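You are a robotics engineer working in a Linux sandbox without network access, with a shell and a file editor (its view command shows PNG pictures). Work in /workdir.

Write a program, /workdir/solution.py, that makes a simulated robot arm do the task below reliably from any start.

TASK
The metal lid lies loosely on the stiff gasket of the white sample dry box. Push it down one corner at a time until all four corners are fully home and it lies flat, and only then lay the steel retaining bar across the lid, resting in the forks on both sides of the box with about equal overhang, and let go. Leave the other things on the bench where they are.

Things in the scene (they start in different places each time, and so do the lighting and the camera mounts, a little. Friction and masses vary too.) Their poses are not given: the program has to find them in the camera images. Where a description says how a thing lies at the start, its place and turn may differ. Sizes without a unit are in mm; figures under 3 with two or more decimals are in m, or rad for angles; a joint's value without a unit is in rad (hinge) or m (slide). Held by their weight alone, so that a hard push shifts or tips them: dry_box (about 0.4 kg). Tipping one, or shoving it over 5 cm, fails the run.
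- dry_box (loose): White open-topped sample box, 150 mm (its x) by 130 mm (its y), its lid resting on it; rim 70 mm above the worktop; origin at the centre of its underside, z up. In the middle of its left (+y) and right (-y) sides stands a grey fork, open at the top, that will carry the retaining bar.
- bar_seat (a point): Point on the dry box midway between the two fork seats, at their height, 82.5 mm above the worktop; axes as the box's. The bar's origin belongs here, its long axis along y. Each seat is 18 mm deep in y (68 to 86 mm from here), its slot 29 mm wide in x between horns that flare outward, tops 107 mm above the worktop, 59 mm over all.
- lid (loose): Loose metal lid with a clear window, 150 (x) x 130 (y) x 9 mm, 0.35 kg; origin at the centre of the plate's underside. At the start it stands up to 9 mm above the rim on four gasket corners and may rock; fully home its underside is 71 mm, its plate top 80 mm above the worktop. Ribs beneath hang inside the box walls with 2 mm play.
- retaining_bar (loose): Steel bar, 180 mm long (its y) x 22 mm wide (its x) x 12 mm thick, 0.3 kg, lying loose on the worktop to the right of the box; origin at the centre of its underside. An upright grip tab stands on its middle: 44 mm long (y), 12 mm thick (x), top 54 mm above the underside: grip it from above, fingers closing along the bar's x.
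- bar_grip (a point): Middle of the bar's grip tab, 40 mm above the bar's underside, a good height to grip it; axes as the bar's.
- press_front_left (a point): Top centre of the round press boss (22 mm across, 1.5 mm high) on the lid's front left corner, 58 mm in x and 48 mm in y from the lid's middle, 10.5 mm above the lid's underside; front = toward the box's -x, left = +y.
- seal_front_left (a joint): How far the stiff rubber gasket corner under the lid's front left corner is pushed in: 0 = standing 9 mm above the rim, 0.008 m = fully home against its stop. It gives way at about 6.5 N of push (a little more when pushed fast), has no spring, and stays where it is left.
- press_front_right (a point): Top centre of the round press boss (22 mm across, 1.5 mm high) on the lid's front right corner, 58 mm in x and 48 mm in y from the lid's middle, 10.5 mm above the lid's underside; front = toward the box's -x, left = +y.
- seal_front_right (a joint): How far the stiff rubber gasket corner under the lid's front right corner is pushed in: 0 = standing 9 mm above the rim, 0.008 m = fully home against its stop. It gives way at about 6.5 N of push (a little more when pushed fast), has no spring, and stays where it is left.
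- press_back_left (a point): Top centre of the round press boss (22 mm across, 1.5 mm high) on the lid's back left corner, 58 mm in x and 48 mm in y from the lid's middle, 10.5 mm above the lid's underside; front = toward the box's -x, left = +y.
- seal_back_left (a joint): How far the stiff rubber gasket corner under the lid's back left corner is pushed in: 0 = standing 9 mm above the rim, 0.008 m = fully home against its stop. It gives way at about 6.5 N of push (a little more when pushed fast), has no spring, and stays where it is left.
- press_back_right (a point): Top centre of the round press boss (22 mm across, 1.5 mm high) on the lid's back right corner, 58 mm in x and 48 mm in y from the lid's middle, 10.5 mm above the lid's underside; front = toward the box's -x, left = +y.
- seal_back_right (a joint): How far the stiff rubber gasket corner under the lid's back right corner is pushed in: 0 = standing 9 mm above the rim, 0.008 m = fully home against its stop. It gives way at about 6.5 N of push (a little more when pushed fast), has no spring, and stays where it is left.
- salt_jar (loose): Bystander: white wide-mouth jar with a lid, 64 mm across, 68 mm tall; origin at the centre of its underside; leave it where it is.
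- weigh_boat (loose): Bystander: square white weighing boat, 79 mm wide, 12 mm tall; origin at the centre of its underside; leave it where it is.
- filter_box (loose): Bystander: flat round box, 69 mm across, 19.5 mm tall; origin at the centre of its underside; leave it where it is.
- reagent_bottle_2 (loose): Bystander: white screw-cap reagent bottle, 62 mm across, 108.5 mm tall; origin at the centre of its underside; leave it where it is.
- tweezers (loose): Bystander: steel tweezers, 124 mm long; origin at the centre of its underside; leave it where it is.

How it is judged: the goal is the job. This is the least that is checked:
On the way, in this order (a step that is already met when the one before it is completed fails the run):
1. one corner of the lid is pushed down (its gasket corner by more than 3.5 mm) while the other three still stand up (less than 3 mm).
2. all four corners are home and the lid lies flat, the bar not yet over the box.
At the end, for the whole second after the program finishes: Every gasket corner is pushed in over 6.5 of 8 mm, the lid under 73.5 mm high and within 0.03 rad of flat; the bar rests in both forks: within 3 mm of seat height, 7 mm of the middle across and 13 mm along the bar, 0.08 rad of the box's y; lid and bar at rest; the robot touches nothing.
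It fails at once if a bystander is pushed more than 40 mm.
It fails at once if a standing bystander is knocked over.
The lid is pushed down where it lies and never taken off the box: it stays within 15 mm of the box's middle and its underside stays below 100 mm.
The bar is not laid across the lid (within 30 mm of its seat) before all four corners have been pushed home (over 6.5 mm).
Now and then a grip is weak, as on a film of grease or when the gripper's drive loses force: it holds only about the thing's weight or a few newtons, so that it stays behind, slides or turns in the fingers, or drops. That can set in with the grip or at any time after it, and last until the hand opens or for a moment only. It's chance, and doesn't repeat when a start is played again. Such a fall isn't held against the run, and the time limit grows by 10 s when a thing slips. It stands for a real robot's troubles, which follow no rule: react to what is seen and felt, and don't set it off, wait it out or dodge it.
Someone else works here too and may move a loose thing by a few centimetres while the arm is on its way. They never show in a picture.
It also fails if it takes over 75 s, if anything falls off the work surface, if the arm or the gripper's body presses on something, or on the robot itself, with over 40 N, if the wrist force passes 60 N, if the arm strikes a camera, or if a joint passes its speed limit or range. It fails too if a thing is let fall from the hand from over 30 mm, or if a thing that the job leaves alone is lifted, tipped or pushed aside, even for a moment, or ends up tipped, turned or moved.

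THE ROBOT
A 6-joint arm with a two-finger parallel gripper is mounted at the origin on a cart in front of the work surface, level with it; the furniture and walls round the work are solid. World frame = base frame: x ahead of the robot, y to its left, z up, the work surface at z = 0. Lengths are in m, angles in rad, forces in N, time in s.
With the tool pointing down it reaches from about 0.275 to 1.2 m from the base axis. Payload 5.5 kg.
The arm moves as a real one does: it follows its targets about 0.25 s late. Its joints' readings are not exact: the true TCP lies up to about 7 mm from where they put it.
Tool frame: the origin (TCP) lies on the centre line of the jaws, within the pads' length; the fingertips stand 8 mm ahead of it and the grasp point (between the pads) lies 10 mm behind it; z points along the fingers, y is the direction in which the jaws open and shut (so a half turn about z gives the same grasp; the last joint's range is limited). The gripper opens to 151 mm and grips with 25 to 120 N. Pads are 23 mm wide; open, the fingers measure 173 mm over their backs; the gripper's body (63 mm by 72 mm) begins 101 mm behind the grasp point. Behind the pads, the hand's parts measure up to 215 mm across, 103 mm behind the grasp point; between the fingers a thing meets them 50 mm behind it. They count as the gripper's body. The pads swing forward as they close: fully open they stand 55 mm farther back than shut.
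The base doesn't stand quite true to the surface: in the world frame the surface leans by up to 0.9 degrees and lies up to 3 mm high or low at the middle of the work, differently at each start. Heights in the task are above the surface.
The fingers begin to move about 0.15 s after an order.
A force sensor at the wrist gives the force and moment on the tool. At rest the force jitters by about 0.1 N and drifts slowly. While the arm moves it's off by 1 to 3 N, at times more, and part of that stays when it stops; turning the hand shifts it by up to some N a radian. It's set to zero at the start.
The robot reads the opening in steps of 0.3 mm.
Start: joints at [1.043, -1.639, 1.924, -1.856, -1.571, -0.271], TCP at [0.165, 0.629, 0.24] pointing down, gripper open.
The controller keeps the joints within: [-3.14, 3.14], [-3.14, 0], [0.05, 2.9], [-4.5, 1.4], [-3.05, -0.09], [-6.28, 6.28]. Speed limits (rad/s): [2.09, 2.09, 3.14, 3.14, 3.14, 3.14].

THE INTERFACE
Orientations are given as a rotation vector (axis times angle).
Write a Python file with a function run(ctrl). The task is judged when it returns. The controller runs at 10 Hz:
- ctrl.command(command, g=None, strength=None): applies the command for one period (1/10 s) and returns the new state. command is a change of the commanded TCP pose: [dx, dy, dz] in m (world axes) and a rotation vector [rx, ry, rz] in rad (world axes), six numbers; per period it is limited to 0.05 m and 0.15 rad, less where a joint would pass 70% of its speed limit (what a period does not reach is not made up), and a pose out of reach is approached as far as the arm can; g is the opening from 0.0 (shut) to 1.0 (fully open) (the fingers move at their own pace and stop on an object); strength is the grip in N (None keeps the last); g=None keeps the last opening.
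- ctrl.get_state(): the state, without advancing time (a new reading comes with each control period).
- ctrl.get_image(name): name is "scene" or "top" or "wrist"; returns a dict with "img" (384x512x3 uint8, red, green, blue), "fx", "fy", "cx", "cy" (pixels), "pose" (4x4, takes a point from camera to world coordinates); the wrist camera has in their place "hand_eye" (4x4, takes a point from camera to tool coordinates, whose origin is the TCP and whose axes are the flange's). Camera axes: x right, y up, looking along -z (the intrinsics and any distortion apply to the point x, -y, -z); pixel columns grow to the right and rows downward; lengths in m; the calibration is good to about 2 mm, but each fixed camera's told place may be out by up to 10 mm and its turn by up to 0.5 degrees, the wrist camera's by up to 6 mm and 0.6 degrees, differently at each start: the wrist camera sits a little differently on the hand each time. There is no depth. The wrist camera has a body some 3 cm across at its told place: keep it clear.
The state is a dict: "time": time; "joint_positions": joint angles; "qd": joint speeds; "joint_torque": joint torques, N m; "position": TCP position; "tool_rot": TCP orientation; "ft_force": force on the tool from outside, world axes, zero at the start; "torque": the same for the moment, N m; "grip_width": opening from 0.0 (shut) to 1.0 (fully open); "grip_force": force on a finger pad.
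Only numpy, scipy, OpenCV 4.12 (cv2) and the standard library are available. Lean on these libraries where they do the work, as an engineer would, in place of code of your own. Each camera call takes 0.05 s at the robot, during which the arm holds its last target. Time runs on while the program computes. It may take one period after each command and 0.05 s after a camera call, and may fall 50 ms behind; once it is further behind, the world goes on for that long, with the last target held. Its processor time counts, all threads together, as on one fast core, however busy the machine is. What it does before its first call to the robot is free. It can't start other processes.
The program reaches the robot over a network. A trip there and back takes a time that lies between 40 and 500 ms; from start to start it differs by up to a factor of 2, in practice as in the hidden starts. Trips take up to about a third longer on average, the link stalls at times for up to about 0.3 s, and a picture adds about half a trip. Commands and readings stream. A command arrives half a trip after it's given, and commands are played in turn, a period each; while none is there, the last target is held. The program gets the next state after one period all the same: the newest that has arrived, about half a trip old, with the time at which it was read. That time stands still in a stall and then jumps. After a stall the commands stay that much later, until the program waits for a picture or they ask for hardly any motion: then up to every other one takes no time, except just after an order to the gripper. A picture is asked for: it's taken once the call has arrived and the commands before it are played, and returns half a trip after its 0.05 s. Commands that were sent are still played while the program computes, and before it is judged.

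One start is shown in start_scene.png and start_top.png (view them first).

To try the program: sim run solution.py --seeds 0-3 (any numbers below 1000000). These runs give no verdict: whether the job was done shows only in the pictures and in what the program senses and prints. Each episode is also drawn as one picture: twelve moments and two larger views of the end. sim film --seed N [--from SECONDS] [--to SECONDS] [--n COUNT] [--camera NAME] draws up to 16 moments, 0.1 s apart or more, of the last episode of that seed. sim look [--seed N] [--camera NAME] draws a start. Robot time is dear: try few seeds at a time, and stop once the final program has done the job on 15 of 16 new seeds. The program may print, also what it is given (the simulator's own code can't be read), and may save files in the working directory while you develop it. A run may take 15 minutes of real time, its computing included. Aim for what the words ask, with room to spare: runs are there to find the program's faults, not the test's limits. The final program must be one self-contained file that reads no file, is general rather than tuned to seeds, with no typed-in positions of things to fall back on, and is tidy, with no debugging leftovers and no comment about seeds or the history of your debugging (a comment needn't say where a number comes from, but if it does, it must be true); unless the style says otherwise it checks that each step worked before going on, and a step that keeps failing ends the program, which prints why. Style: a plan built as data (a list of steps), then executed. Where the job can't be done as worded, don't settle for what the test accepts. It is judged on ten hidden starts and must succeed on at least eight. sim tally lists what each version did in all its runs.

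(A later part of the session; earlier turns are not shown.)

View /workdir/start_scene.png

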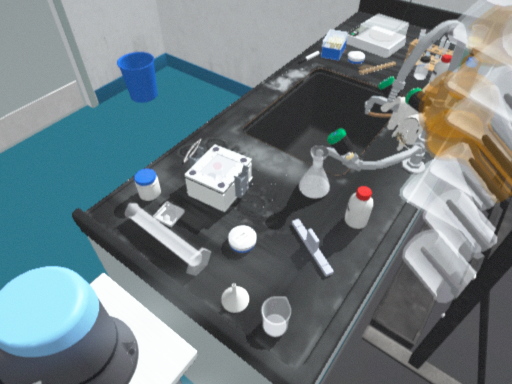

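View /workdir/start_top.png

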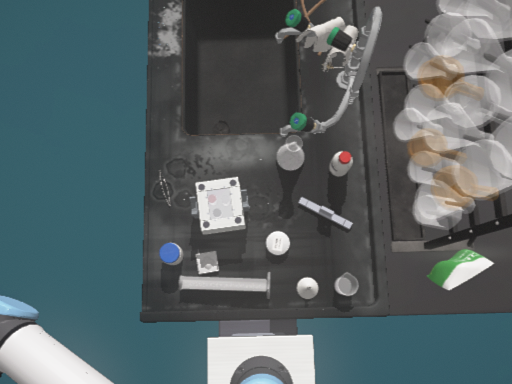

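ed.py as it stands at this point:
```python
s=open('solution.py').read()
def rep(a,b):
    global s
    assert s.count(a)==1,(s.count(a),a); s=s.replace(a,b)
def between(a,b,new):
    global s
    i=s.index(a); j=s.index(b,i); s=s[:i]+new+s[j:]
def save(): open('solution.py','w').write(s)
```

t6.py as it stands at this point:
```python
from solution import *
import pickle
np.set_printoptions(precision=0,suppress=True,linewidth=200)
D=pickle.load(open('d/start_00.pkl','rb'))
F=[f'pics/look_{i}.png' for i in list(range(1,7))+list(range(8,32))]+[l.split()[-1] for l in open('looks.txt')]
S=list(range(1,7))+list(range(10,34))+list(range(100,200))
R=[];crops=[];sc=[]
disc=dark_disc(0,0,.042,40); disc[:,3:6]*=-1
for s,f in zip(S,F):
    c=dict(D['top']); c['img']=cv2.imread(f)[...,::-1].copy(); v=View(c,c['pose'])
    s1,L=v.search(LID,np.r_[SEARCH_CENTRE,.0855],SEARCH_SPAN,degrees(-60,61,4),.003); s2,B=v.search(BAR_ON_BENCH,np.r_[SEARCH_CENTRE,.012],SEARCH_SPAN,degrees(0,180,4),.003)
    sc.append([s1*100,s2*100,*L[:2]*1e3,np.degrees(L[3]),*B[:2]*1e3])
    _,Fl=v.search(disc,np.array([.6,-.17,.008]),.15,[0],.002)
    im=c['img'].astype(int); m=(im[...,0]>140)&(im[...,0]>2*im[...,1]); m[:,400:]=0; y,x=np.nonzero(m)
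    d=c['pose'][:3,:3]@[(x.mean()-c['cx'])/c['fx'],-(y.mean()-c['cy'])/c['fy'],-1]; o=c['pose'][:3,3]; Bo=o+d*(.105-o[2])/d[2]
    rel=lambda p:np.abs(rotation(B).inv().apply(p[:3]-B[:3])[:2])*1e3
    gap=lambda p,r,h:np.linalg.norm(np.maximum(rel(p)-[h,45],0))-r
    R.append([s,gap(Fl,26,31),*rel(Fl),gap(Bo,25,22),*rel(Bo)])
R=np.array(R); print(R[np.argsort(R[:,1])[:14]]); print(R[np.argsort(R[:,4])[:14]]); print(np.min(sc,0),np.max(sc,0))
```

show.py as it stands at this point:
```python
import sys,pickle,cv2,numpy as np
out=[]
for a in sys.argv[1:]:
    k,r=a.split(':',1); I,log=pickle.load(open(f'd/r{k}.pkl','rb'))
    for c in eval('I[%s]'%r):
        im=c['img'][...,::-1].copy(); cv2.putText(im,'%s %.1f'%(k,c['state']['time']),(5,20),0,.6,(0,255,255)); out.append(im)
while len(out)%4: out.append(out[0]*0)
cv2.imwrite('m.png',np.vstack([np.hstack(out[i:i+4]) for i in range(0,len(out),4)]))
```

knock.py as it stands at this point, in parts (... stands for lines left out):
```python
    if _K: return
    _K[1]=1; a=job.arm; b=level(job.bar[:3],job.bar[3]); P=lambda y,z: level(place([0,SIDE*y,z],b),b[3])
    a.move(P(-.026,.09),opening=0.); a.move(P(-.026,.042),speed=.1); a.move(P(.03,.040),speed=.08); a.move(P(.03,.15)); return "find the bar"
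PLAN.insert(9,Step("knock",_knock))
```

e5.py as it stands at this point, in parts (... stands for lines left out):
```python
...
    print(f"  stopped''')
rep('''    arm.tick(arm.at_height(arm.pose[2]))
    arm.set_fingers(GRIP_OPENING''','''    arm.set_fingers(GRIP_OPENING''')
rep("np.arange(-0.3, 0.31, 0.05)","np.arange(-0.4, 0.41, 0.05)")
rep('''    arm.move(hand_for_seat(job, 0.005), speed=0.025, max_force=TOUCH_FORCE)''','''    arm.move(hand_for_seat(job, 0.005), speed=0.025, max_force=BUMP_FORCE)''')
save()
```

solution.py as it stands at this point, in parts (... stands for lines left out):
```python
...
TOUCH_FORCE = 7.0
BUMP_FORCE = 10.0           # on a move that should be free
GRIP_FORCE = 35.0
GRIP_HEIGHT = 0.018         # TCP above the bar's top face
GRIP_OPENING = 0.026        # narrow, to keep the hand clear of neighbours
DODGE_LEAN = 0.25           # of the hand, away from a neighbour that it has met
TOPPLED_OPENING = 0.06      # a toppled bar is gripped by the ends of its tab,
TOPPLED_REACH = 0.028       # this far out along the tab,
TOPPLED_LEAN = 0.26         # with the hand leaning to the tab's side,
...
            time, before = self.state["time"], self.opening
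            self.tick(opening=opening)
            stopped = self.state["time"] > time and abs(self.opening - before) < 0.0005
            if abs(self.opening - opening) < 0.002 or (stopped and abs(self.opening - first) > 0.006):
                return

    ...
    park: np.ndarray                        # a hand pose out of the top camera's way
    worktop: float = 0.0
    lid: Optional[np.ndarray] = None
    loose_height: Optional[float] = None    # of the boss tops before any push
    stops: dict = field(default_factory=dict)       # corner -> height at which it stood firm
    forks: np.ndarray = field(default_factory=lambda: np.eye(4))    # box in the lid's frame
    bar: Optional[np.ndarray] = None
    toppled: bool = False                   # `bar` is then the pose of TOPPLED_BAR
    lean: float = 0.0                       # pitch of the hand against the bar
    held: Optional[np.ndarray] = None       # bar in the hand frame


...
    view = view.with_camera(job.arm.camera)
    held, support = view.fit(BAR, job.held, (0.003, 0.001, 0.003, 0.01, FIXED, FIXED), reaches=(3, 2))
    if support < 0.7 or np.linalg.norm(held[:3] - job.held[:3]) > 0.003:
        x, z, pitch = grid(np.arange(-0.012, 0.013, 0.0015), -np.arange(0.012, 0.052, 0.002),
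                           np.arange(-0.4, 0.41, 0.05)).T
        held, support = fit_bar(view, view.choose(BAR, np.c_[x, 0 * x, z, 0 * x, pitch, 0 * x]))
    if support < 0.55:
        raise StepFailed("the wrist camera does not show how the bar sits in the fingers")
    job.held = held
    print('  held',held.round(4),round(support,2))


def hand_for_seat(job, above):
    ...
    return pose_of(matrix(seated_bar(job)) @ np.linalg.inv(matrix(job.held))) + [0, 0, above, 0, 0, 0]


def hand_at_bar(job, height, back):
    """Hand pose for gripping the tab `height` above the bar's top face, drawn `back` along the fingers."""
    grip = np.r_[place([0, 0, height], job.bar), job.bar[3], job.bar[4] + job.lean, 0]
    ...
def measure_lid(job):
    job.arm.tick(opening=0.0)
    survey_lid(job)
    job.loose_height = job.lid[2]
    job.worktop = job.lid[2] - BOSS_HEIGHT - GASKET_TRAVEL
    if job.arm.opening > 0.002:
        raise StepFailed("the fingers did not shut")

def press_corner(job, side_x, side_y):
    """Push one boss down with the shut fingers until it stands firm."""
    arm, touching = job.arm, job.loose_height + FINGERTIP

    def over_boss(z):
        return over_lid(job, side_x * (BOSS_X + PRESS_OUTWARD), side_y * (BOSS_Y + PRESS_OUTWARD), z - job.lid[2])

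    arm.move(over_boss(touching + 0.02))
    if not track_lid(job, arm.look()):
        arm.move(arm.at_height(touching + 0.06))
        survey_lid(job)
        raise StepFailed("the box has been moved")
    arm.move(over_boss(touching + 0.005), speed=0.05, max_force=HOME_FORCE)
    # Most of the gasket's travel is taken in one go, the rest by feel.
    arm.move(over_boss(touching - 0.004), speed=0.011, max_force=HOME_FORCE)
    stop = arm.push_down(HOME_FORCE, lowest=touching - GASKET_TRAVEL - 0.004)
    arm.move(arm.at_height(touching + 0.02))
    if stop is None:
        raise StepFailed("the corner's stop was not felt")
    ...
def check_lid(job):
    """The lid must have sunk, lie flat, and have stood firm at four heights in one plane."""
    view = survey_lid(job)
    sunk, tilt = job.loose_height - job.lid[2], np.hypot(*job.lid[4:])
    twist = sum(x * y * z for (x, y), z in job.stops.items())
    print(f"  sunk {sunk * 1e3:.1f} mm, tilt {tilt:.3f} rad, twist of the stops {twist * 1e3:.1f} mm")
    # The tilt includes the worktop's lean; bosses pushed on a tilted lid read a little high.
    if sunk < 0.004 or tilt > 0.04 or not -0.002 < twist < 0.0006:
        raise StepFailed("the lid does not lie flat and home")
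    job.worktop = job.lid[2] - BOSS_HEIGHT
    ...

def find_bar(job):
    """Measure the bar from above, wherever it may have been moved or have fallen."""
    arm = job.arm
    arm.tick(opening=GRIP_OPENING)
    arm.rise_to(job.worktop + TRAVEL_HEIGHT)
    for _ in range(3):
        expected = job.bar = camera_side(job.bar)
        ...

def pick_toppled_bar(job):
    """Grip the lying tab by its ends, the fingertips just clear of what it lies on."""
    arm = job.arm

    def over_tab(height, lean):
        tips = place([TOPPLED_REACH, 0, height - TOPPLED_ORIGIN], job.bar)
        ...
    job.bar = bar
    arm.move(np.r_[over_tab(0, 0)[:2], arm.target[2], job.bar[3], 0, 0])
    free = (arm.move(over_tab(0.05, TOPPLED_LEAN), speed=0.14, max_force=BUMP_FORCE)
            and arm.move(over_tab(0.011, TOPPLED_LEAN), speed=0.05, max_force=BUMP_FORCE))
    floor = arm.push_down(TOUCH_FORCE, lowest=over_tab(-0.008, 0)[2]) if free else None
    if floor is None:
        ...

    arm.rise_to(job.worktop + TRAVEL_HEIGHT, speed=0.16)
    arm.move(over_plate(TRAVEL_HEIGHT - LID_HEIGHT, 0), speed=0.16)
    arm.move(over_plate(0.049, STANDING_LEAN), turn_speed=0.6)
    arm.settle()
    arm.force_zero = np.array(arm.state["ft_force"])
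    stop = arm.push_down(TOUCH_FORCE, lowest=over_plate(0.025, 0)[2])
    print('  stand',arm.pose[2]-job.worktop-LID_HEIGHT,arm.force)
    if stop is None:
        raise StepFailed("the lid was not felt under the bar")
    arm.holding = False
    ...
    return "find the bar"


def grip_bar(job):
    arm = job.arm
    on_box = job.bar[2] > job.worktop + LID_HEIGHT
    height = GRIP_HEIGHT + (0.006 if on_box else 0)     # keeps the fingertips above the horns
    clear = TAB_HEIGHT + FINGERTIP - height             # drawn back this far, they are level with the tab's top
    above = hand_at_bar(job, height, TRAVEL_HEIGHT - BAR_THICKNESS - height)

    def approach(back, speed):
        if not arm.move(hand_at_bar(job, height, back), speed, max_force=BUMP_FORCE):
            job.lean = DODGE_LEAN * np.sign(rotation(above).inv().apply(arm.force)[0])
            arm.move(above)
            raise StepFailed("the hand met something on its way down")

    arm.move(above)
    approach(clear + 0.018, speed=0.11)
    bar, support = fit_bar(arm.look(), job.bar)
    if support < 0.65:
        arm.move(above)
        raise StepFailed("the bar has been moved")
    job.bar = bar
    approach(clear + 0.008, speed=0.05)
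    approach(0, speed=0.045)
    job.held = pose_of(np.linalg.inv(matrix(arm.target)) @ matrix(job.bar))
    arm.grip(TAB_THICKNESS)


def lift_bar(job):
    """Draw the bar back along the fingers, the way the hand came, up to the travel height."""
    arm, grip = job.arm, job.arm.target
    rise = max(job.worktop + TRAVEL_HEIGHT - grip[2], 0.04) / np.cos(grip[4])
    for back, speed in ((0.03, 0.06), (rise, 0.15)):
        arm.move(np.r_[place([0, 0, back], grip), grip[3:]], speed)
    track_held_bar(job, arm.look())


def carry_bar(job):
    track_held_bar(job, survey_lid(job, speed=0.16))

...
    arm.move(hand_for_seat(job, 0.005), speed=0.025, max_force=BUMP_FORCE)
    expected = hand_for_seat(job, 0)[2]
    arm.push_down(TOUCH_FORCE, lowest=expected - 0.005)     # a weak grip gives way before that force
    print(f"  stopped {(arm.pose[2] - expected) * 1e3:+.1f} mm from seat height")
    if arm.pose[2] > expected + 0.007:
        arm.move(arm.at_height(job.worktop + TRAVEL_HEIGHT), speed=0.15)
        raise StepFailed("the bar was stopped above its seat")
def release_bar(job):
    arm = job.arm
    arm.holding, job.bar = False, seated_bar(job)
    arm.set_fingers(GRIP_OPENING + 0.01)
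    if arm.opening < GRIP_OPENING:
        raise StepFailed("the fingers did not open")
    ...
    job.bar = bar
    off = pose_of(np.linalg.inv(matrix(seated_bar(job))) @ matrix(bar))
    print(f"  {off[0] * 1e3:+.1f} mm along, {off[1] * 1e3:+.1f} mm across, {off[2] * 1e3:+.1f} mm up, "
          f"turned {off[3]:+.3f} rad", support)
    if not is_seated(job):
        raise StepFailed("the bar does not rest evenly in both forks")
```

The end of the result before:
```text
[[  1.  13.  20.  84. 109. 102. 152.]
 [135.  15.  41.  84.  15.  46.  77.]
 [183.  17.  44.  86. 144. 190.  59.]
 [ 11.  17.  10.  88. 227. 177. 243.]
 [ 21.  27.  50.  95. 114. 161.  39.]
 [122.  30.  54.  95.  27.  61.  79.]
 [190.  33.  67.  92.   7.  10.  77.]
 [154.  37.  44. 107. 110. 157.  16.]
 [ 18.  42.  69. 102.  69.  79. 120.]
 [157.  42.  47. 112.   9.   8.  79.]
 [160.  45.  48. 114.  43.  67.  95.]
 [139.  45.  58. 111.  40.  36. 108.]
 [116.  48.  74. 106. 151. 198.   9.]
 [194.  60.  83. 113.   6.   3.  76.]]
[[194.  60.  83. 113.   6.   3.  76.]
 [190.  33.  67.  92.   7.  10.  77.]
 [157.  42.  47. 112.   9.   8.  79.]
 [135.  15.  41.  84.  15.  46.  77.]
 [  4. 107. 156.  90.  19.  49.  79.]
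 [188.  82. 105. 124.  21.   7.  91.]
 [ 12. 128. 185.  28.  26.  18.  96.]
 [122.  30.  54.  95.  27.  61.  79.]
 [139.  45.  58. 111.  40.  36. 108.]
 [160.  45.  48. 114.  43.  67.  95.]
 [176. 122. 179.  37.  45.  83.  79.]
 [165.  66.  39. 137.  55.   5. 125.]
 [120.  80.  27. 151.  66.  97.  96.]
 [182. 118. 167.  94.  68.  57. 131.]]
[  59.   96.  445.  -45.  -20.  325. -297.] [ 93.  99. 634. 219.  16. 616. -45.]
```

```bash
cd /workdir; cat > e6.py <<'E'
from ed import *
rep("GRIP_HEIGHT = 0.018 ","GRIP_HEIGHT = 0.021 ")
rep("GRIP_OPENING = 0.026 ","GRIP_OPENING = 0.021 ")
rep("(0.006 if on_box","(0.004 if on_box")
rep("    approach(clear + 0.018, speed=0.11)\n","    approach(clear + 0.048, speed=0.2)\n    approach(clear + 0.018, speed=0.025)    # here the finger links pass the height of a flask's mouth\n")
rep("    approach(clear + 0.008, speed=0.05)\n    approach(0, speed=0.045)","    approach(clear + 0.012, speed=0.03)\n    approach(0, speed=0.045)")
rep("over_plate(0.049,","over_plate(0.044,")
rep("over_tab(0.011,","over_tab(0.009,")
rep("GRIP_OPENING + 0.01)","GRIP_OPENING + 0.012)")
rep("-np.arange(0.012, 0.052, 0.002)","-np.arange(0.014, 0.052, 0.002)")
rep("stopped and abs(self.opening - first) > 0.006","stopped and abs(self.opening - first) > 0.005")
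save()
E
python3 e6.py; cat >> t6.py <<'E'
sc=np.array(sc)
for j in(2,3,5,6):
    for i in list(np.argsort(sc[:,j])[:2])+list(np.argsort(sc[:,j])[-2:]): print(j,S[i],sc[i])
E
python3 t6.py | tail -16
(cat solution.py knock.py; echo SIDE=-1; cat rec.py) | sed 's/^PLAN.insert(9,Step("knock",_knock))/PLAN.insert(9,Step("knock",_knock,needed=lambda j:not _K))/' > kb.py; cat solution.py rec.py > dev.py
sim run kb.py --seeds 18 > b.log & sim run dev.py --seeds 194 > a.log; wait; cat a.log b.log | grep -v press
```

```text
2 19 [  69.   97.  445.  207.  -16.  445. -165.]
2 190 [  67.   97.  454.  111.    4.  583. -129.]
2 166 [ 81.  97. 631.  -9. -12. 439. -45.]
2 31 [  59.   98.  634.   -9.    4.  469. -177.]
3 123 [  84.   98.  550.  -45.  -12.  403. -168.]
3 151 [  82.   96.  532.  -42.    4.  550. -297.]
3 141 [  87.   98.  484.  213.   -8.  502. -153.]
3 153 [  81.   97.  532.  219.   12.  496. -153.]
5 192 [  72.   98.  547.   63.  -16.  325. -216.]
5 124 [  65.   97.  544.   18.    4.  349. -204.]
5 122 [  75.   98.  553.  186.  -12.  613. -201.]
5 165 [  79.   97.  517.  153.   12.  616. -150.]
6 151 [  82.   96.  532.  -42.    4.  550. -297.]
6 109 [  84.   98.  505.  204.   -8.  409. -264.]
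6 158 [ 69.  97. 529. 120.   0. 379. -48.]
6 166 [ 81.  97. 631.  -9. -12. 439. -45.]
seed 194: ran (46.71 s, 0.47 s of it while the program computed)
  peaks (forces smoothed over 0.04 s; joint_speed as a share of its limit): {'wrist_N': 26.41, 'joint_speed': 0.39}; upsets: ['retaining_bar was moved 21 mm at 26.8 s']
  printed:
      0.0 s  calibrate the wrist camera
      0.0 s  find the box and the bar
      0.0 s  measure the lid
     24.3 s  check the lid
      sunk 5.1 mm, tilt 0.013 rad, twist of the stops -0.9 mm
     25.7 s  find the bar
     27.5 s  grip the bar
     33.3 s  lift the bar
      held [-0.0003 -0.0001 -0.0214 -0.001  -0.      0.    ] 1.0
     35.4 s  carry the bar to the box
      held [-0.0001 -0.0001 -0.0211 -0.0023 -0.      0.    ] 0.8
     37.8 s  seat the bar
      held [-0.0005 -0.     -0.0219  0.0002 -0.      0.    ] 0.7
      stopped -1.0 mm from seat height
     43.0 s  release the bar
     44.1 s  check the bar
      +0.4 mm along, +0.1 mm across, -0.6 mm up, turned -0.001 rad 0.8522727272727273
     45.3 s  Done: the lid is home and the bar rests in its forks.
    rec 028
seed 194 drawn, picture: /workdir/pics/film_19_194.png
1 run
  peaks (forces smoothed over 0.04 s; joint_speed as a share of its limit): {'wrist_N': 41.29, 'joint_speed': 0.43}; upsets: ['retaining_bar was moved 35 mm at 17.0 s']
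  printed:
      0.0 s  calibrate the wrist camera
      0.0 s  find the box and the bar
      0.0 s  measure the lid
     26.5 s  check the lid
      sunk 7.1 mm, tilt 0.016 rad, twist of the stops -1.3 mm
     27.8 s  find the bar
     30.0 s  knock
     32.7 s  find the bar
     34.8 s  grip the bar
    rec 690
seed 18 drawn, picture: /workdir/pics/film_20_18.png
1 run
```

```bash
cd /workdir; head -1 b.log; python3 show.py 690:-2: 028:-6:-4;  python3 -c "
import pickle,numpy as np
np.set_printoptions(precision=1,suppress=True,linewidth=200)
for k,rs in(('690',[(35.5,50)]),('028',[(30,33.4)])):
  I,log=pickle.load(open(f'd/r{k}.pkl','rb')); print(k);  T=np.array([.1651,.6287,.24])+np.cumsum([c[:3] for c,g,s in log],0)
  for t,(c,g,s) in zip(T,log):
    if any(a<s['time']<b for a,b in rs): print('%.2f %.1f'%(s['time'],t[2]*1e3),s['position']*1e3,g,s['ft_force'],'%.1f %.1f'%(s['grip_width']*151,s['grip_force']))
"
```

View /workdir/m.png

```text
seed 18: stopped at 37.11 s: the arm or the gripper's body pressed on something with over 40 N (gripper body on iodine_flask_1_c8) (37.11 s, 0.62 s of it while the program computed)
690
35.56 198.7 [ 643.1 -181.4  218.3] None [ 1.  -0.4 -0.7] 21.0 0.0
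35.65 179.1 [ 647.8 -178.2  216.4] None [-0.  -0.2  1. ] 21.0 0.0
35.76 157.8 [ 650.9 -176.2  209.3] None [-0.3 -0.6  0.7] 21.0 0.0
35.86 138.3 [ 652.3 -175.4  197.1] None [ 1.  -0.4 -0.2] 21.0 0.0
35.96 124.0 [ 653.  -175.   180.8] None [ 0.7 -0.4  0.7] 21.0 0.0
36.06 118.5 [ 653.3 -174.8  162.8] None [-0.1 -0.6  0.6] 21.0 0.0
36.16 117.9 [ 653.3 -174.6  145.9] None [-0.3 -0.2  0.6] 21.0 0.0
36.26 116.3 [ 653.2 -174.4  133.3] None [ 0.5 -0.1 -0.1] 21.0 0.0
36.36 113.8 [ 653.  -174.3  125.5] None [-0.4  0.  -0.7] 21.0 0.0
36.46 110.7 [ 653.  -174.3  120.9] None [-0.5  0.1 -0.6] 21.0 0.0
36.56 107.2 [ 653.  -174.3  117.6] None [-0.1  0.   0.7] 21.0 0.0
36.66 103.5 [ 653.  -174.3  114.6] None [ 0.3 -0.2  1. ] 21.0 0.0
36.76 99.8 [ 653.  -174.3  111.4] None [-0.6 -0.4  0.6] 21.0 0.0
36.86 96.3 [ 653.  -174.3  108. ] None [ 0.  -0.7  0.2] 21.0 0.0
36.96 93.2 [ 653.  -174.3  104.5] None [0.4 0.  0.3] 21.0 0.0
37.06 90.7 [ 653.5 -175.   101.9] None [-15.2  -5.3  35.1] 21.0 0.0
028
30.05 87.2 [ 648.1 -242.8   89.9] None [-0.2  0.4 -0.2] 21.0 0.0
30.16 87.2 [ 648.1 -242.8   88.5] None [-0.2  0.5  0.1] 21.0 0.0
30.26 87.2 [ 648.1 -242.8   87.8] None [-0.2  0.4  0.1] 21.0 0.0
30.60 85.5 [ 648.1 -242.9   87.3] None [-0.2  0.2  0.1] 21.0 0.0
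30.70 82.4 [ 648.1 -242.9   87.2] None [-0.4  0.2  0.1] 21.0 0.0
30.80 80.7 [ 648.2 -242.8   86.8] None [-0.1  0.1  0.1] 21.0 0.0
30.90 79.6 [ 648.4 -242.7   85.6] None [-0.4 -0.   0.5] 21.0 0.0
31.00 76.4 [ 648.5 -242.5   83.8] None [-0.7  0.4 -0.7] 21.0 0.0
31.10 71.9 [ 648.7 -242.3   82.1] None [-0.5  0.4 -0.7] 21.0 0.0
31.19 66.3 [ 648.8 -242.2   80.4] None [-0.7  0.7  0. ] 21.0 0.0
31.30 60.2 [ 648.9 -242.2   77.6] None [-1.1  0.2  0.3] 21.0 0.0
31.40 54.1 [ 648.9 -242.2   73.9] None [-0.9  0.8  0.9] 21.0 0.0
31.50 48.6 [ 649.  -242.1   69.3] None [-0.7 -0.5  0.4] 21.0 0.0
31.60 44.0 [ 649.  -242.1   63.9] None [0.2 0.7 0.2] 21.0 0.0
31.69 40.9 [ 649.  -242.1   58.8] None [-0.4  0.3 -0.4] 21.0 0.0
31.80 39.7 [ 648.9 -242.1   52.8] None [-1.9 -0.1 -1.1] 21.0 0.0
31.90 39.7 [ 648.9 -242.1   48. ] None [-0.5 -0.  -0.8] 21.0 0.0
32.00 39.7 [ 648.9 -242.1   44.4] None [-0.5 -0.1 -0.5] 21.0 0.0
32.09 39.7 [ 648.8 -242.1   42.2] None [-0.5 -0.  -0.2] 21.0 0.0
32.20 39.7 [ 648.9 -242.    40.8] None [-0.4 -0.  -0.4] 21.0 0.0
32.28 39.7 [ 648.9 -242.1   40.3] None [-0.5 -0.  -0.4] 21.0 0.0
32.39 39.7 [ 648.9 -242.1   40. ] 0.10596026490066225 [-0.2  0.4 -0.4] 21.0 0.0
32.50 39.7 [ 648.9 -242.1   39.8] None [-0.2  0.2 -0.2] 21.0 0.0
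32.60 39.7 [ 648.9 -242.1   39.8] None [-0.4  0.2 -0.2] 19.6 0.0
32.69 39.7 [ 648.9 -242.1   39.8] 0.0 [-0.3  0.3 -0.3] 15.9 0.0
32.79 39.7 [ 648.9 -242.1   39.7] None [-0.4  0.4 -0.1] 15.9 0.0
32.89 39.7 [ 648.9 -242.1   39.7] None [-0.4  0.3 -0.3] 15.4 0.0
33.00 39.7 [ 649.1 -242.3   40. ] None [-0.9  0.3  3.2] 10.3 36.3
33.10 39.7 [ 649.1 -242.3   40. ] None [-0.9  0.3  3.1] 10.3 36.2
33.20 39.7 [ 649.1 -242.2   40. ] None [-0.8  0.3  3.1] 10.3 36.2
33.29 39.7 [ 649.1 -242.3   40. ] None [-1.   0.3  3.1] 10.3 36.2
33.39 42.8 [ 649.1 -242.3   40. ] None [-0.9  0.4  3. ] 10.3 36.2
```

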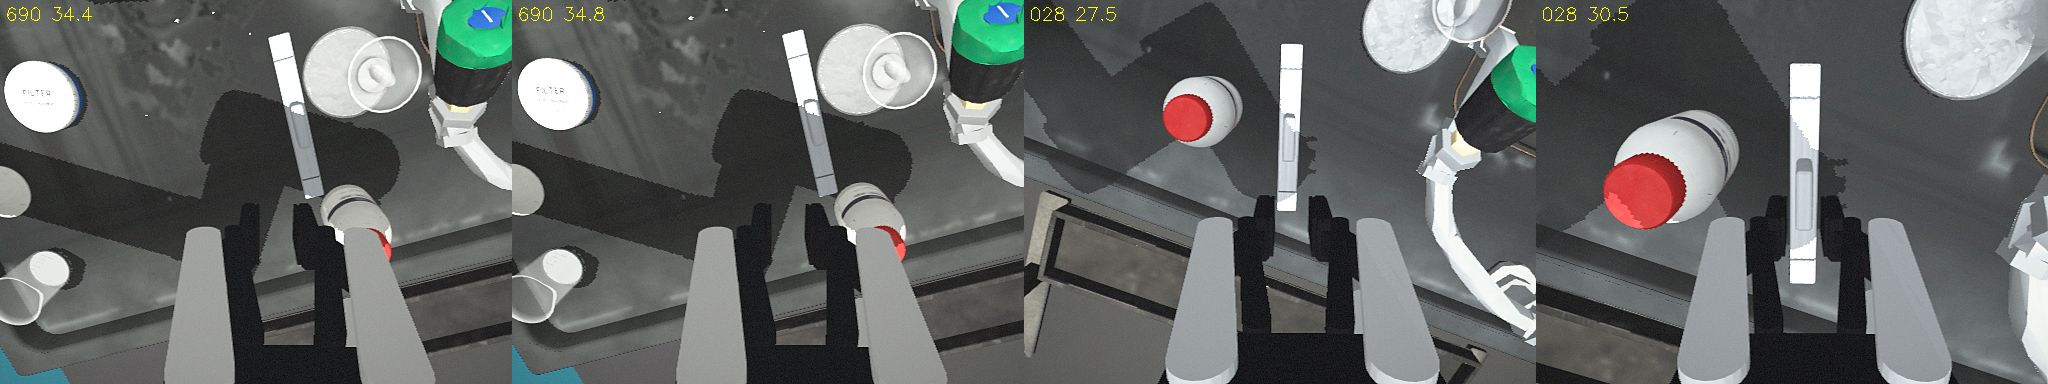

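```bash
cd /workdir; cat > e7.py <<'E'
from ed import *
import ed,re
rep("DODGE_LEAN = 0.25           # of the hand, away from a neighbour that it has met\n","")
rep("    lean: float = 0.0                       # pitch of the hand against the bar\n","")
between("def hand_at_bar","\n# ---",'''def hand_at_bar(job, above):
    """Hand pose with the TCP `above` the middle of the bar's top face, along its tab."""
    return np.r_[place([0, 0, above], job.bar), job.bar[3:5], 0]

''')
between("def grip_bar","def carry_bar",'''def grip_bar(job):
    arm = job.arm
    on_box = job.bar[2] > job.worktop + LID_HEIGHT
    height = GRIP_HEIGHT + (0.004 if on_box else 0)     # keeps the fingertips above the horns
    tab_top = TAB_HEIGHT + FINGERTIP

    def descend(above, speed):
        if not arm.move(hand_at_bar(job, above), speed, max_force=BUMP_FORCE):
            raise StepFailed("the hand met something on its way down")

    hover = hand_at_bar(job, tab_top + 0.018)
    arm.move(np.r_[hover[:2], arm.target[2], hover[3:]])
    descend(tab_top + 0.018, speed=0.15)
    bar, support = fit_bar(arm.look(), job.bar)
    if support < 0.65:
        raise StepFailed("the bar has been moved")
    job.bar = bar
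    descend(tab_top + 0.012, speed=0.03)
    descend(height, speed=0.045)
    arm.grip(TAB_THICKNESS)
    job.held = level([0, 0, -height], 0)


def lift_bar(job):
    arm = job.arm
    arm.move(arm.at_height(arm.target[2] + 0.03), speed=0.06)
    arm.move(level(np.r_[arm.target[:2], job.worktop + TRAVEL_HEIGHT], arm.target[3]), speed=0.15)
    track_held_bar(job, arm.look())


''')
rep("np.arange(-0.4, 0.41, 0.05)","np.arange(-0.3, 0.31, 0.05)")
rep("    loose_height: Optional[float] = None    # of the boss tops before any push","    loose_lid: Optional[np.ndarray] = None  # before any push")
rep("    job.loose_height = job.lid[2]\n","    job.loose_lid = job.lid\n")
rep("    arm, touching = job.arm, job.loose_height + FINGERTIP\n","    arm = job.arm\n    touching = place([side_x * BOSS_X, side_y * BOSS_Y, 0], job.loose_lid)[2] + FINGERTIP\n")
rep("GASKET_TRAVEL - 0.004)","GASKET_TRAVEL - 0.007)")
rep("touching + 0.02))\n    if not track","touching + 0.022))\n    if not track")
rep("touching + 0.02))\n    if stop","touching + 0.022))\n    if stop")
rep("    # Most of the gasket's travel is taken in one go, the rest by feel.","    # Half of the gasket's travel is taken in one go, the rest by feel.")
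rep("job.loose_height - job.lid[2]","job.loose_lid[2] - job.lid[2]")
rep("sunk < 0.004","sunk < 0.0035")
rep("    print('  held',held.round(4),round(support,2))\n","")
rep("    print('  stand',arm.pose[2]-job.worktop-LID_HEIGHT,arm.force)\n","")
rep(' rad", support)',' rad")')
rep('''    stop = arm.push_down(TOUCH_FORCE, lowest=over_plate(0.025, 0)[2])
    if stop is None:''','''    if arm.push_down(TOUCH_FORCE, lowest=over_plate(0.025, 0)[2]) is None:''')
rep('''    print(f"  stopped at {(arm.pose[2] - expected) * 1e3:+.1f} mm from seat height")\n''' if 'stopped at {' in ed.s else '''    print(f"  stopped {(arm.pose[2] - expected) * 1e3:+.1f} mm from seat height")\n''',"")
save()
E
python3 e7.py; sed -n '/^# --.* the arm/,$p' solution.py; awk 'length>115' solution.py
```

```text
# ------------------------------------------------------------------ the arm

class StepFailed(Exception):
    """A step did not work; the message says why."""


class BarLost(StepFailed):
    """The bar is no longer in the fingers."""


class Arm:
    """Keeps the commanded hand pose and streams moves to the controller."""

    def __init__(self, ctrl):
        self.ctrl = ctrl
        self.state = ctrl.get_state()
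        self.target = self.pose
        self.force_zero = np.zeros(3)
        self.holding = False
        self.camera = None          # wrist camera in the hand frame

    @property
    def pose(self):
        turn = Rot.from_rotvec(self.state["tool_rot"]) * TOOL_TO_HAND
        return np.r_[self.state["position"], turn.as_euler("ZYX")]

    @property
    def force(self):
        return self.state["ft_force"] - self.force_zero

    @property
    def opening(self):
        return self.state["grip_width"] * FULL_OPENING

    def tick(self, target=None, opening=None):
        """Command one period."""
        target = self.target if target is None else target
        turn = rotation(target) * rotation(self.target).inv()
        g = None if opening is None else opening / FULL_OPENING
        self.state = self.ctrl.command(np.r_[target[:3] - self.target[:3], turn.as_rotvec()], g, GRIP_FORCE)
        self.target = target
        self.watch_grip()

    def watch_grip(self):
        if self.holding and self.opening < TAB_THICKNESS / 2:
            self.holding = False
            raise BarLost("the bar slipped out of the fingers")

    def wait(self, periods):
        for _ in range(periods):
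            self.tick()

    def settle(self):
        """Wait, for a second at most, until the arm has caught up with its target."""
        for _ in range(10):
            if np.linalg.norm(self.pose[:3] - self.target[:3]) < 0.001:
                return
            self.tick()

    def move(self, goal, speed=0.28, turn_speed=0.8, opening=None, max_force=np.inf):
        """Straight, smooth move at a mean `speed`; gives up on meeting `max_force`."""
        start, way = self.target, goal - self.target
        way[3:] = (way[3:] + np.pi) % (2 * np.pi) - np.pi
        length = np.linalg.norm(way[:3])
        seconds = max(length / speed, np.sqrt(6 * length / MAX_ACCELERATION),
                      np.linalg.norm(way[3:]) / turn_speed)
        n = max(1, int(np.ceil(seconds / PERIOD)))
        for t in np.arange(1, n + 1) / n:
            self.tick(start + t * t * (3 - 2 * t) * way, opening)
            if np.linalg.norm(self.force) > max_force:
                self.tick(self.at_height(self.pose[2]))
                return False
        return True

    def at_height(self, z):
        return np.r_[self.target[:2], z, self.target[3:]]

    def rise_to(self, z, **how):
        if self.target[2] < z:
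            self.move(self.at_height(z), **how)

    def push_down(self, force, lowest):
        """Creep down until stopped with `force`, then ease off. Gives that height, None if never.

        The target leads the measured position only a little, so the push cannot run away
        while the readings are late.
        """
        lead = (20 + 0.4 * force) * np.hypot(*self.target[:2]) / ARM_STIFFNESS
        deadline, heights = self.state["time"] + 8, []
        while self.state["time"] < deadline and self.pose[2] > lowest:
            now, z = self.state["time"], self.pose[2]
            heights.append((now, z))
            earlier = [height for time, height in heights if time < now - 0.15]
            standing = earlier and earlier[-1] - z < 0.00015
            if self.force[2] > (force if standing else 1.2 * force):
                self.tick(self.at_height(z + 0.0002))
                return z
            self.tick(self.at_height(min(self.target[2], z - lead)))
        return None

    def set_fingers(self, opening):
        """Order an opening; wait until the fingers reach it or have moved and stopped."""
        deadline, first = self.state["time"] + 2, self.opening
        while self.state["time"] < deadline:
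            time, before = self.state["time"], self.opening
            self.tick(opening=opening)
            stopped = self.state["time"] > time and abs(self.opening - before) < 0.0005
            if abs(self.opening - opening) < 0.002 or (stopped and abs(self.opening - first) > 0.005):
                return

    def grip(self, width):
        """Close softly on a thing of this width."""
        first = self.opening
        self.settle()
        self.tick(opening=width + 0.004)
        self.wait(2)
        self.tick(opening=0.0)
        deadline = self.state["time"] + 1.5
        while self.state["time"] < deadline and self.opening > width + 0.001:
            self.tick()
        self.wait(3)
        closed_to = self.opening
        if abs(closed_to - width) > 0.003:
            self.set_fingers(first)
            raise StepFailed(f"the fingers closed to {closed_to * 1e3:.0f} mm, not on the tab")
        self.holding = True

    def look(self):
        """Come to rest, zero the force sensor and take a wrist picture (world frame)."""
        for periods in (4, 2, 2, 2):
            self.wait(periods)
            shot = self.ctrl.get_image("wrist")
            self.state = self.ctrl.get_state()
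            self.watch_grip()
            if np.linalg.norm(self.pose[:3] - self.target[:3]) < 0.0012:
                break
        else:
            self.target = self.pose     # the controller cut a command short
        self.force_zero = np.array(self.state["ft_force"])
        view = View(shot, self.camera)
        view.hide_hand(self.opening)
        return view.with_camera(matrix(self.pose) @ self.camera)


# ------------------------------------------------------------------ finding things

@dataclass
class Job:
    """What is known so far."""
    arm: Arm
    park: np.ndarray                        # a hand pose out of the top camera's way
    worktop: float = 0.0
    lid: Optional[np.ndarray] = None
    loose_lid: Optional[np.ndarray] = None  # before any push
    stops: dict = field(default_factory=dict)       # corner -> height at which it stood firm
    forks: np.ndarray = field(default_factory=lambda: np.eye(4))    # box in the lid's frame
    bar: Optional[np.ndarray] = None
    toppled: bool = False                   # `bar` is then the pose of TOPPLED_BAR
    held: Optional[np.ndarray] = None       # bar in the hand frame


def degrees(start, stop, step):
    return np.radians(np.arange(start, stop, step))


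def top_view(job):
    shot = job.arm.ctrl.get_image("top")
    return View(shot, shot["pose"])


def lid_from_top(view):
    score, lid = view.search(LID, np.r_[SEARCH_CENTRE, BOSS_HEIGHT + GASKET_TRAVEL / 2], SEARCH_SPAN,
                             degrees(-60, 61, 4), 0.003)
    if score < 0.45:
        raise StepFailed("the top camera does not show the lid")
    return lid


def bar_from_top(view):
    """The bar on the bench, upright or on its side, as a pose with x along it."""
    score, bar = view.search(BAR_ON_BENCH, np.r_[SEARCH_CENTRE, BAR_THICKNESS], SEARCH_SPAN,
                             degrees(0, 180, 4), 0.003)
    if score > 0.9:
        return bar
    side_score, side = view.search(TOPPLED_BAR, np.r_[SEARCH_CENTRE, TOPPLED_ORIGIN], SEARCH_SPAN,
                                   degrees(0, 360, 5), 0.003)
    if side_score > 0.6:
        return level(side[:3], side[3] + np.pi / 2)
    if score > 0.75:
        return bar
    raise StepFailed("the top camera does not show the bar on the bench")


def look_from_top_again(job):
    job.arm.rise_to(job.worktop + TRAVEL_HEIGHT)
    job.arm.move(job.park)
    job.arm.wait(3)
    return top_view(job)


def over_lid(job, x, y, z):
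    """Hand pose over a point of the lid, with the camera on the box's left."""
    return level(place([x, y, 0], level(job.lid[:3], job.lid[3])) + [0, 0, z], job.lid[3] + np.pi / 2)


def track_lid(job, view):
    """Update the lid's pose from a wrist view; False if it is not where it was."""
    lid, support = view.fit(BOSSES, job.lid, (0.005, 0.005, 0.004, 0.03, 0.03, 0.03))
    if support > 0.7:
        job.lid = lid
    return support > 0.7


def survey_lid(job, speed=0.28):
    """Measure the lid from where the wrist camera sees all four bosses; gives that view."""
    for _ in range(3):
        job.arm.move(over_lid(job, 0, -0.035, TRAVEL_HEIGHT - BOSS_HEIGHT), speed)
        view, expected = job.arm.look(), job.lid
        _, job.lid = view.search(BOSSES, expected[:3], 0.06, expected[3] + degrees(-24, 25, 3), 0.002)
        if not track_lid(job, view):
            job.lid = lid_from_top(look_from_top_again(job))
        elif np.linalg.norm(job.lid[:2] - expected[:2]) < 0.02:
            return view
    raise StepFailed("the wrist camera does not show the lid")


def seated_bar(job):
    """Pose of the bar when it rests in the forks."""
    in_box = level([0, 0, SEAT_HEIGHT + BAR_THICKNESS - BOSS_HEIGHT], np.pi / 2)
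    return pose_of(matrix(job.lid) @ job.forks @ matrix(in_box))


def is_seated(job):
    along, across, up, yaw, pitch, _ = pose_of(np.linalg.inv(matrix(seated_bar(job))) @ matrix(job.bar))
    return (abs(along) < 0.007 and abs(across) < 0.005 and abs(up) < 0.005
            and abs(np.sin(yaw)) < 0.06 and abs(pitch) < 0.06)


def camera_side(bar):
    """Of the bar's two alike poses, the one that turns the wrist camera from the far right."""
    return bar if np.cos(bar[3] - 0.75 * np.pi) >= 0 else bar * [1, 1, 1, 1, -1, -1] + [0, 0, 0, np.pi, 0, 0]


def fit_bar(view, guess):
    """(pose, support) of the upright bar near a guess.

    One picture hardly tells a slight pitch from a change of height, so that counts as level.
    """
    bar, support = view.fit(BAR, guess, (0.005, 0.005, 0.005, 0.03, 0.03, FIXED))
    if abs(bar[4]) < 0.045:
        return view.fit(BAR, level(bar[:3], bar[3]), (0.005, 0.005, 0.005, 0.03, FIXED, FIXED), reaches=(3, 2))
    return bar, support


def bar_on_bench(job, view):
    """The bar, flat on the bench within a few centimetres of where it was, or None."""
    centre = np.r_[job.bar[:2], job.worktop + BAR_THICKNESS]
    _, guess = view.search(BAR_ON_BENCH, centre, 0.06, job.bar[3] + degrees(-30, 31, 3), 0.002)
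    bar, support = fit_bar(view, guess)
    return bar if support > 0.75 and abs(bar[4]) < 0.02 and abs(bar[2] - centre[2]) < 0.012 else None


def toppled_bar(view, places, span, yaws):
    """The bar lying on its side near one of some places, or None."""
    score, guess = max((view.search(TOPPLED_BAR, p, span, yaws, 0.003) for p in places), key=lambda m: m[0])
    if score < 0.62:
        return None
    return view.fit(TOPPLED_BAR, guess, (0.003, 0.003, FIXED, 0.03, FIXED, FIXED), reaches=(4, 3))[0]


def bar_anywhere(job, view):
    """The upright bar at any turn, on the bench, on the box or leaning, or None."""
    heights = job.worktop + BAR_THICKNESS + np.array([0, 0.04, SEAT_HEIGHT])
    matches = [view.search(BAR, np.r_[job.bar[:2], z], 0.1, degrees(0, 180, 4), 0.003) for z in heights]
    eye, fits = view.camera[:3, 3], []
    for _, match in matches:
        # Each end may lie anywhere on its line of sight, and the bar anywhere along that line.
        rays = place([[BAR_HALF_LENGTH, 0, 0], [-BAR_HALF_LENGTH, 0, 0]], match) - eye
        levels = job.worktop + np.arange(0.012, 0.125, 0.006)
        choices = grid(levels, levels, np.arange(-0.015, 0.016, 0.0015))
        front, back = (eye + rays[i] * (choices[:, i:i + 1] - eye[2]) / rays[i, 2] for i in (0, 1))
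        axis = (front - back) / np.linalg.norm(front - back, axis=1, keepdims=True)
        poses = np.c_[(front + back) / 2 + choices[:, 2:] * axis, np.arctan2(axis[:, 1], axis[:, 0]),
                      -np.arcsin(axis[:, 2]), np.zeros(len(axis))]
        fits.append(fit_bar(view, view.choose(BAR, poses)))
    bar, support = max(fits, key=lambda f: f[1])
    return bar if support > 0.65 else None


def track_held_bar(job, view):
    """Measure how the bar sits in the fingers, in which it may have slid or turned."""
    view = view.with_camera(job.arm.camera)
    held, support = view.fit(BAR, job.held, (0.003, 0.001, 0.003, 0.01, FIXED, FIXED), reaches=(3, 2))
    if support < 0.7 or np.linalg.norm(held[:3] - job.held[:3]) > 0.003:
        x, z, pitch = grid(np.arange(-0.012, 0.013, 0.0015), -np.arange(0.014, 0.052, 0.002),
                           np.arange(-0.3, 0.31, 0.05)).T
        held, support = fit_bar(view, view.choose(BAR, np.c_[x, 0 * x, z, 0 * x, pitch, 0 * x]))
    if support < 0.55:
        raise StepFailed("the wrist camera does not show how the bar sits in the fingers")
    job.held = held


def hand_for_seat(job, above):
    """Hand pose that holds the bar `above` its seat."""
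    return pose_of(matrix(seated_bar(job)) @ np.linalg.inv(matrix(job.held))) + [0, 0, above, 0, 0, 0]


def hand_at_bar(job, above):
    """Hand pose with the TCP `above` the middle of the bar's top face, along its tab."""
    return np.r_[place([0, 0, above], job.bar), job.bar[3:5], 0]


# ------------------------------------------------------------------ the steps

def calibrate_camera(job):
    """Correct the wrist camera's told pose so that the open fingertips appear where they are."""
    shot = job.arm.ctrl.get_image("wrist")
    told = matrix(np.r_[0, 0, 0, TOOL_TO_HAND.as_euler("ZYX")]) @ shot["hand_eye"]
    view, tips = View(shot, told), level([0, 0, -OPEN_FINGERTIP], 0)
    _, seen = max((view.search(OPEN_TIPS, tips[:3] + [0, 0, dz], 0.012, [0], 0.001)
                   for dz in np.linspace(-0.008, 0.008, 9)), key=lambda m: m[0])
    seen, support = view.fit(OPEN_TIPS, seen, (0.005, 0.005, 0.005, 0.01, FIXED, FIXED))
    if support < 0.6:
        raise StepFailed("the wrist camera does not show the open fingertips")
    job.arm.camera = matrix(tips) @ np.linalg.inv(matrix(seen)) @ told


def find_things(job):
    view = top_view(job)
    job.lid, job.bar = lid_from_top(view), bar_from_top(view)


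def measure_lid(job):
    job.arm.tick(opening=0.0)
    survey_lid(job)
    job.loose_lid = job.lid
    job.worktop = job.lid[2] - BOSS_HEIGHT - GASKET_TRAVEL
    if job.arm.opening > 0.002:
        raise StepFailed("the fingers did not shut")


def press_corner(job, side_x, side_y):
    """Push one boss down with the shut fingers until it stands firm."""
    arm = job.arm
    touching = place([side_x * BOSS_X, side_y * BOSS_Y, 0], job.loose_lid)[2] + FINGERTIP

    def over_boss(z):
        return over_lid(job, side_x * (BOSS_X + PRESS_OUTWARD), side_y * (BOSS_Y + PRESS_OUTWARD), z - job.lid[2])

    arm.move(over_boss(touching + 0.022))
    if not track_lid(job, arm.look()):
        arm.move(arm.at_height(touching + 0.06))
        survey_lid(job)
        raise StepFailed("the box has been moved")
    arm.move(over_boss(touching + 0.005), speed=0.05, max_force=HOME_FORCE)
    # Half of the gasket's travel is taken in one go, the rest by feel.
    arm.move(over_boss(touching - 0.004), speed=0.011, max_force=HOME_FORCE)
    stop = arm.push_down(HOME_FORCE, lowest=touching - GASKET_TRAVEL - 0.007)
    arm.move(arm.at_height(touching + 0.022))
    if stop is None:
        raise StepFailed("the corner's stop was not felt")
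    if stop > touching - 0.001:
        raise StepFailed("the corner did not give way")
    job.stops[side_x, side_y] = stop


def check_lid(job):
    """The lid must have sunk, lie flat, and have stood firm at four heights in one plane."""
    view = survey_lid(job)
    sunk, tilt = job.loose_lid[2] - job.lid[2], np.hypot(*job.lid[4:])
    twist = sum(x * y * z for (x, y), z in job.stops.items())
    print(f"  sunk {sunk * 1e3:.1f} mm, tilt {tilt:.3f} rad, twist of the stops {twist * 1e3:.1f} mm")
    # The tilt includes the worktop's lean; bosses pushed on a tilted lid read a little high.
    if sunk < 0.0035 or tilt > 0.04 or not -0.002 < twist < 0.0006:
        raise StepFailed("the lid does not lie flat and home")
    job.worktop = job.lid[2] - BOSS_HEIGHT
    # The lid has some play in the box, so the forks are measured too.
    box, support = view.fit(HORNS, job.lid, (0.002, FIXED, FIXED, 0.015, FIXED, FIXED), reaches=(4, 3, 2))
    if support > 0.6:
        job.forks = np.linalg.inv(matrix(job.lid)) @ matrix(box)


def find_bar(job):
    """Measure the bar from above, wherever it may have been moved or have fallen."""
    arm = job.arm
    arm.tick(opening=GRIP_OPENING)
    arm.rise_to(job.worktop + TRAVEL_HEIGHT)
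    for _ in range(3):
        expected = job.bar = camera_side(job.bar)
        arm.move(level(place([-0.045, 0, TRAVEL_HEIGHT - BAR_THICKNESS], level(expected[:3], expected[3])),
                       expected[3]))
        view = arm.look()
        job.toppled = False
        bar = bar_on_bench(job, view)
        if bar is not None:
            job.bar = camera_side(bar)
            return None
        places = [np.r_[expected[:2], job.worktop + z + TOPPLED_ORIGIN] for z in (0, LID_HEIGHT)]
        bar = toppled_bar(view, places, 0.1, degrees(0, 360, 5))
        if bar is not None:
            job.bar, job.toppled = bar, True
            return None
        bar = bar_anywhere(job, view)
        if bar is None:
            job.bar = bar_from_top(look_from_top_again(job))
            continue
        job.bar = camera_side(bar)
        if np.linalg.norm(bar[:3] - expected[:3]) < 0.02:      # only a centred view tells its height well
            return "check the bar" if is_seated(job) else None
    raise StepFailed("the wrist camera does not show the bar")


def pick_toppled_bar(job):
    """Grip the lying tab by its ends, the fingertips just clear of what it lies on."""
    arm = job.arm

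    def over_tab(height, lean):
        tips = place([TOPPLED_REACH, 0, height - TOPPLED_ORIGIN], job.bar)
        return np.r_[tips, job.bar[3], lean, 0]

    arm.move(np.r_[over_tab(0, 0)[:2], job.worktop + TRAVEL_HEIGHT, job.bar[3], 0, 0], opening=TOPPLED_OPENING)
    bar = toppled_bar(arm.look(), [job.bar[:3]], 0.03, job.bar[3] + degrees(-10, 11, 2))
    if bar is None:
        raise StepFailed("the toppled bar is not seen from above")
    job.bar = bar
    arm.move(np.r_[over_tab(0, 0)[:2], arm.target[2], job.bar[3], 0, 0])
    free = (arm.move(over_tab(0.05, TOPPLED_LEAN), speed=0.14, max_force=BUMP_FORCE)
            and arm.move(over_tab(0.009, TOPPLED_LEAN), speed=0.05, max_force=BUMP_FORCE))
    floor = arm.push_down(TOUCH_FORCE, lowest=over_tab(-0.008, 0)[2]) if free else None
    if floor is None:
        raise StepFailed("the fingers did not come down beside the tab")
    arm.move(arm.at_height(floor + 0.004))      # the pads swing forward as they close
    arm.grip(TAB_LENGTH)


def stand_bar_on_lid(job):
    """Swing the hand over to the box's left, where it has room, and let the bar right itself."""
    arm = job.arm

    def over_plate(height, lean):
        return np.r_[job.lid[:2], job.worktop + LID_HEIGHT + height, job.lid[3] - np.pi / 2, lean, 0]

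    arm.rise_to(job.worktop + TRAVEL_HEIGHT, speed=0.16)
    arm.move(over_plate(TRAVEL_HEIGHT - LID_HEIGHT, 0), speed=0.16)
    arm.move(over_plate(0.044, STANDING_LEAN), turn_speed=0.6)
    arm.settle()
    arm.force_zero = np.array(arm.state["ft_force"])
    if arm.push_down(TOUCH_FORCE, lowest=over_plate(0.025, 0)[2]) is None:
        raise StepFailed("the lid was not felt under the bar")
    arm.holding = False
    arm.set_fingers(TOPPLED_OPENING + 0.01)
    arm.rise_to(job.worktop + TRAVEL_HEIGHT)
    job.bar = level(np.r_[job.lid[:2], job.worktop + LID_HEIGHT + BAR_THICKNESS], job.lid[3])
    return "find the bar"


def grip_bar(job):
    arm = job.arm
    on_box = job.bar[2] > job.worktop + LID_HEIGHT
    height = GRIP_HEIGHT + (0.004 if on_box else 0)     # keeps the fingertips above the horns
    tab_top = TAB_HEIGHT + FINGERTIP

    def descend(above, speed):
        if not arm.move(hand_at_bar(job, above), speed, max_force=BUMP_FORCE):
            raise StepFailed("the hand met something on its way down")

    hover = hand_at_bar(job, tab_top + 0.018)
    arm.move(np.r_[hover[:2], arm.target[2], hover[3:]])
    descend(tab_top + 0.018, speed=0.15)
    bar, support = fit_bar(arm.look(), job.bar)
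    if support < 0.65:
        raise StepFailed("the bar has been moved")
    job.bar = bar
    descend(tab_top + 0.012, speed=0.03)
    descend(height, speed=0.045)
    arm.grip(TAB_THICKNESS)
    job.held = level([0, 0, -height], 0)


def lift_bar(job):
    arm = job.arm
    arm.move(arm.at_height(arm.target[2] + 0.03), speed=0.06)
    arm.move(level(np.r_[arm.target[:2], job.worktop + TRAVEL_HEIGHT], arm.target[3]), speed=0.15)
    track_held_bar(job, arm.look())


def carry_bar(job):
    track_held_bar(job, survey_lid(job, speed=0.16))


def seat_bar(job):
    """Lower the bar between the horns until the seats take its weight."""
    arm = job.arm
    arm.move(hand_for_seat(job, TRAVEL_HEIGHT - SEAT_HEIGHT - 0.03))
    arm.move(hand_for_seat(job, 0.036), speed=0.12)
    view, height = arm.look(), job.lid[[2, 4, 5]]
    if not track_lid(job, view):
        arm.move(arm.at_height(job.worktop + TRAVEL_HEIGHT), speed=0.15)
        raise StepFailed("the box has been moved")
    job.lid[[2, 4, 5]] = height     # two bosses in view tell these less well than four did
    track_held_bar(job, view)
    arm.move(hand_for_seat(job, 0.03))
    arm.move(hand_for_seat(job, 0.005), speed=0.025, max_force=BUMP_FORCE)
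    expected = hand_for_seat(job, 0)[2]
    arm.push_down(TOUCH_FORCE, lowest=expected - 0.005)     # a weak grip gives way before that force
    if arm.pose[2] > expected + 0.007:
        arm.move(arm.at_height(job.worktop + TRAVEL_HEIGHT), speed=0.15)
        raise StepFailed("the bar was stopped above its seat")


def release_bar(job):
    arm = job.arm
    arm.holding, job.bar = False, seated_bar(job)
    arm.set_fingers(GRIP_OPENING + 0.012)
    if arm.opening < GRIP_OPENING:
        raise StepFailed("the fingers did not open")
    arm.move(arm.at_height(arm.target[2] + 0.06), speed=0.1)


def check_bar(job):
    view = survey_lid(job)
    bar, support = fit_bar(view, seated_bar(job))
    if support < 0.55:
        raise StepFailed("the bar is not seen in the forks")
    job.bar = bar
    off = pose_of(np.linalg.inv(matrix(seated_bar(job))) @ matrix(bar))
    print(f"  {off[0] * 1e3:+.1f} mm along, {off[1] * 1e3:+.1f} mm across, {off[2] * 1e3:+.1f} mm up, "
          f"turned {off[3]:+.3f} rad")
    if not is_seated(job):
        raise StepFailed("the bar does not rest evenly in both forks")


# ------------------------------------------------------------------ the plan

@dataclass(frozen=True)
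class Step:
    """An action raises StepFailed if it did not work, and may return a step to skip to."""
    name: str
    action: Callable
    args: tuple = ()
    retry_from: Optional[str] = None    # after a failure; the step itself if not given
    tries: int = 3
    needed: Callable = lambda job: True


PLAN = [
    Step("calibrate the wrist camera", calibrate_camera),
    Step("find the box and the bar", find_things),
    Step("measure the lid", measure_lid),
    Step("press the front left corner", press_corner, (-1, 1)),
    Step("press the back left corner", press_corner, (1, 1)),
    Step("press the back right corner", press_corner, (1, -1)),
    Step("press the front right corner", press_corner, (-1, -1)),
    Step("check the lid", check_lid, retry_from="press the front left corner", tries=2),
    Step("find the bar", find_bar),
    Step("pick up the toppled bar", pick_toppled_bar, retry_from="find the bar", needed=lambda job: job.toppled),
    Step("stand the bar on the lid", stand_bar_on_lid, needed=lambda job: job.toppled),
    Step("grip the bar", grip_bar, retry_from="find the bar"),
    Step("lift the bar", lift_bar, retry_from="carry the bar to the box"),
    Step("carry the bar to the box", carry_bar),
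    Step("seat the bar", seat_bar, retry_from="carry the bar to the box"),
    Step("release the bar", release_bar),
    Step("check the bar", check_bar, retry_from="find the bar"),
]
AFTER_LOSING_THE_BAR = "find the bar"


def run(ctrl):
    arm = Arm(ctrl)
    job = Job(arm, park=arm.pose)
    names, failures, index = [step.name for step in PLAN], Counter(), 0
    while index < len(PLAN):
        step = PLAN[index]
        if not step.needed(job):
            index += 1
            continue
        print(f"{arm.state['time']:5.1f} s  {step.name}")
        try:
            skip_to = step.action(job, *step.args)
            index = names.index(skip_to) if skip_to else index + 1
        except StepFailed as failure:
            failures[step.name] += 1
            if failures[step.name] >= step.tries:
                print(f"Stopped: '{step.name}' failed {step.tries} times: {failure}.")
                return
            print(f"  failed: {failure}")
            if isinstance(failure, BarLost):
                job.bar = level(np.r_[arm.pose[:2], job.worktop + BAR_THICKNESS], arm.pose[3])
                index = names.index(AFTER_LOSING_THE_BAR)
            else:
                index = names.index(step.retry_from or step.name)
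    print(f"{arm.state['time']:5.1f} s  Done: the lid is home and the bar rests in its forks.")
```

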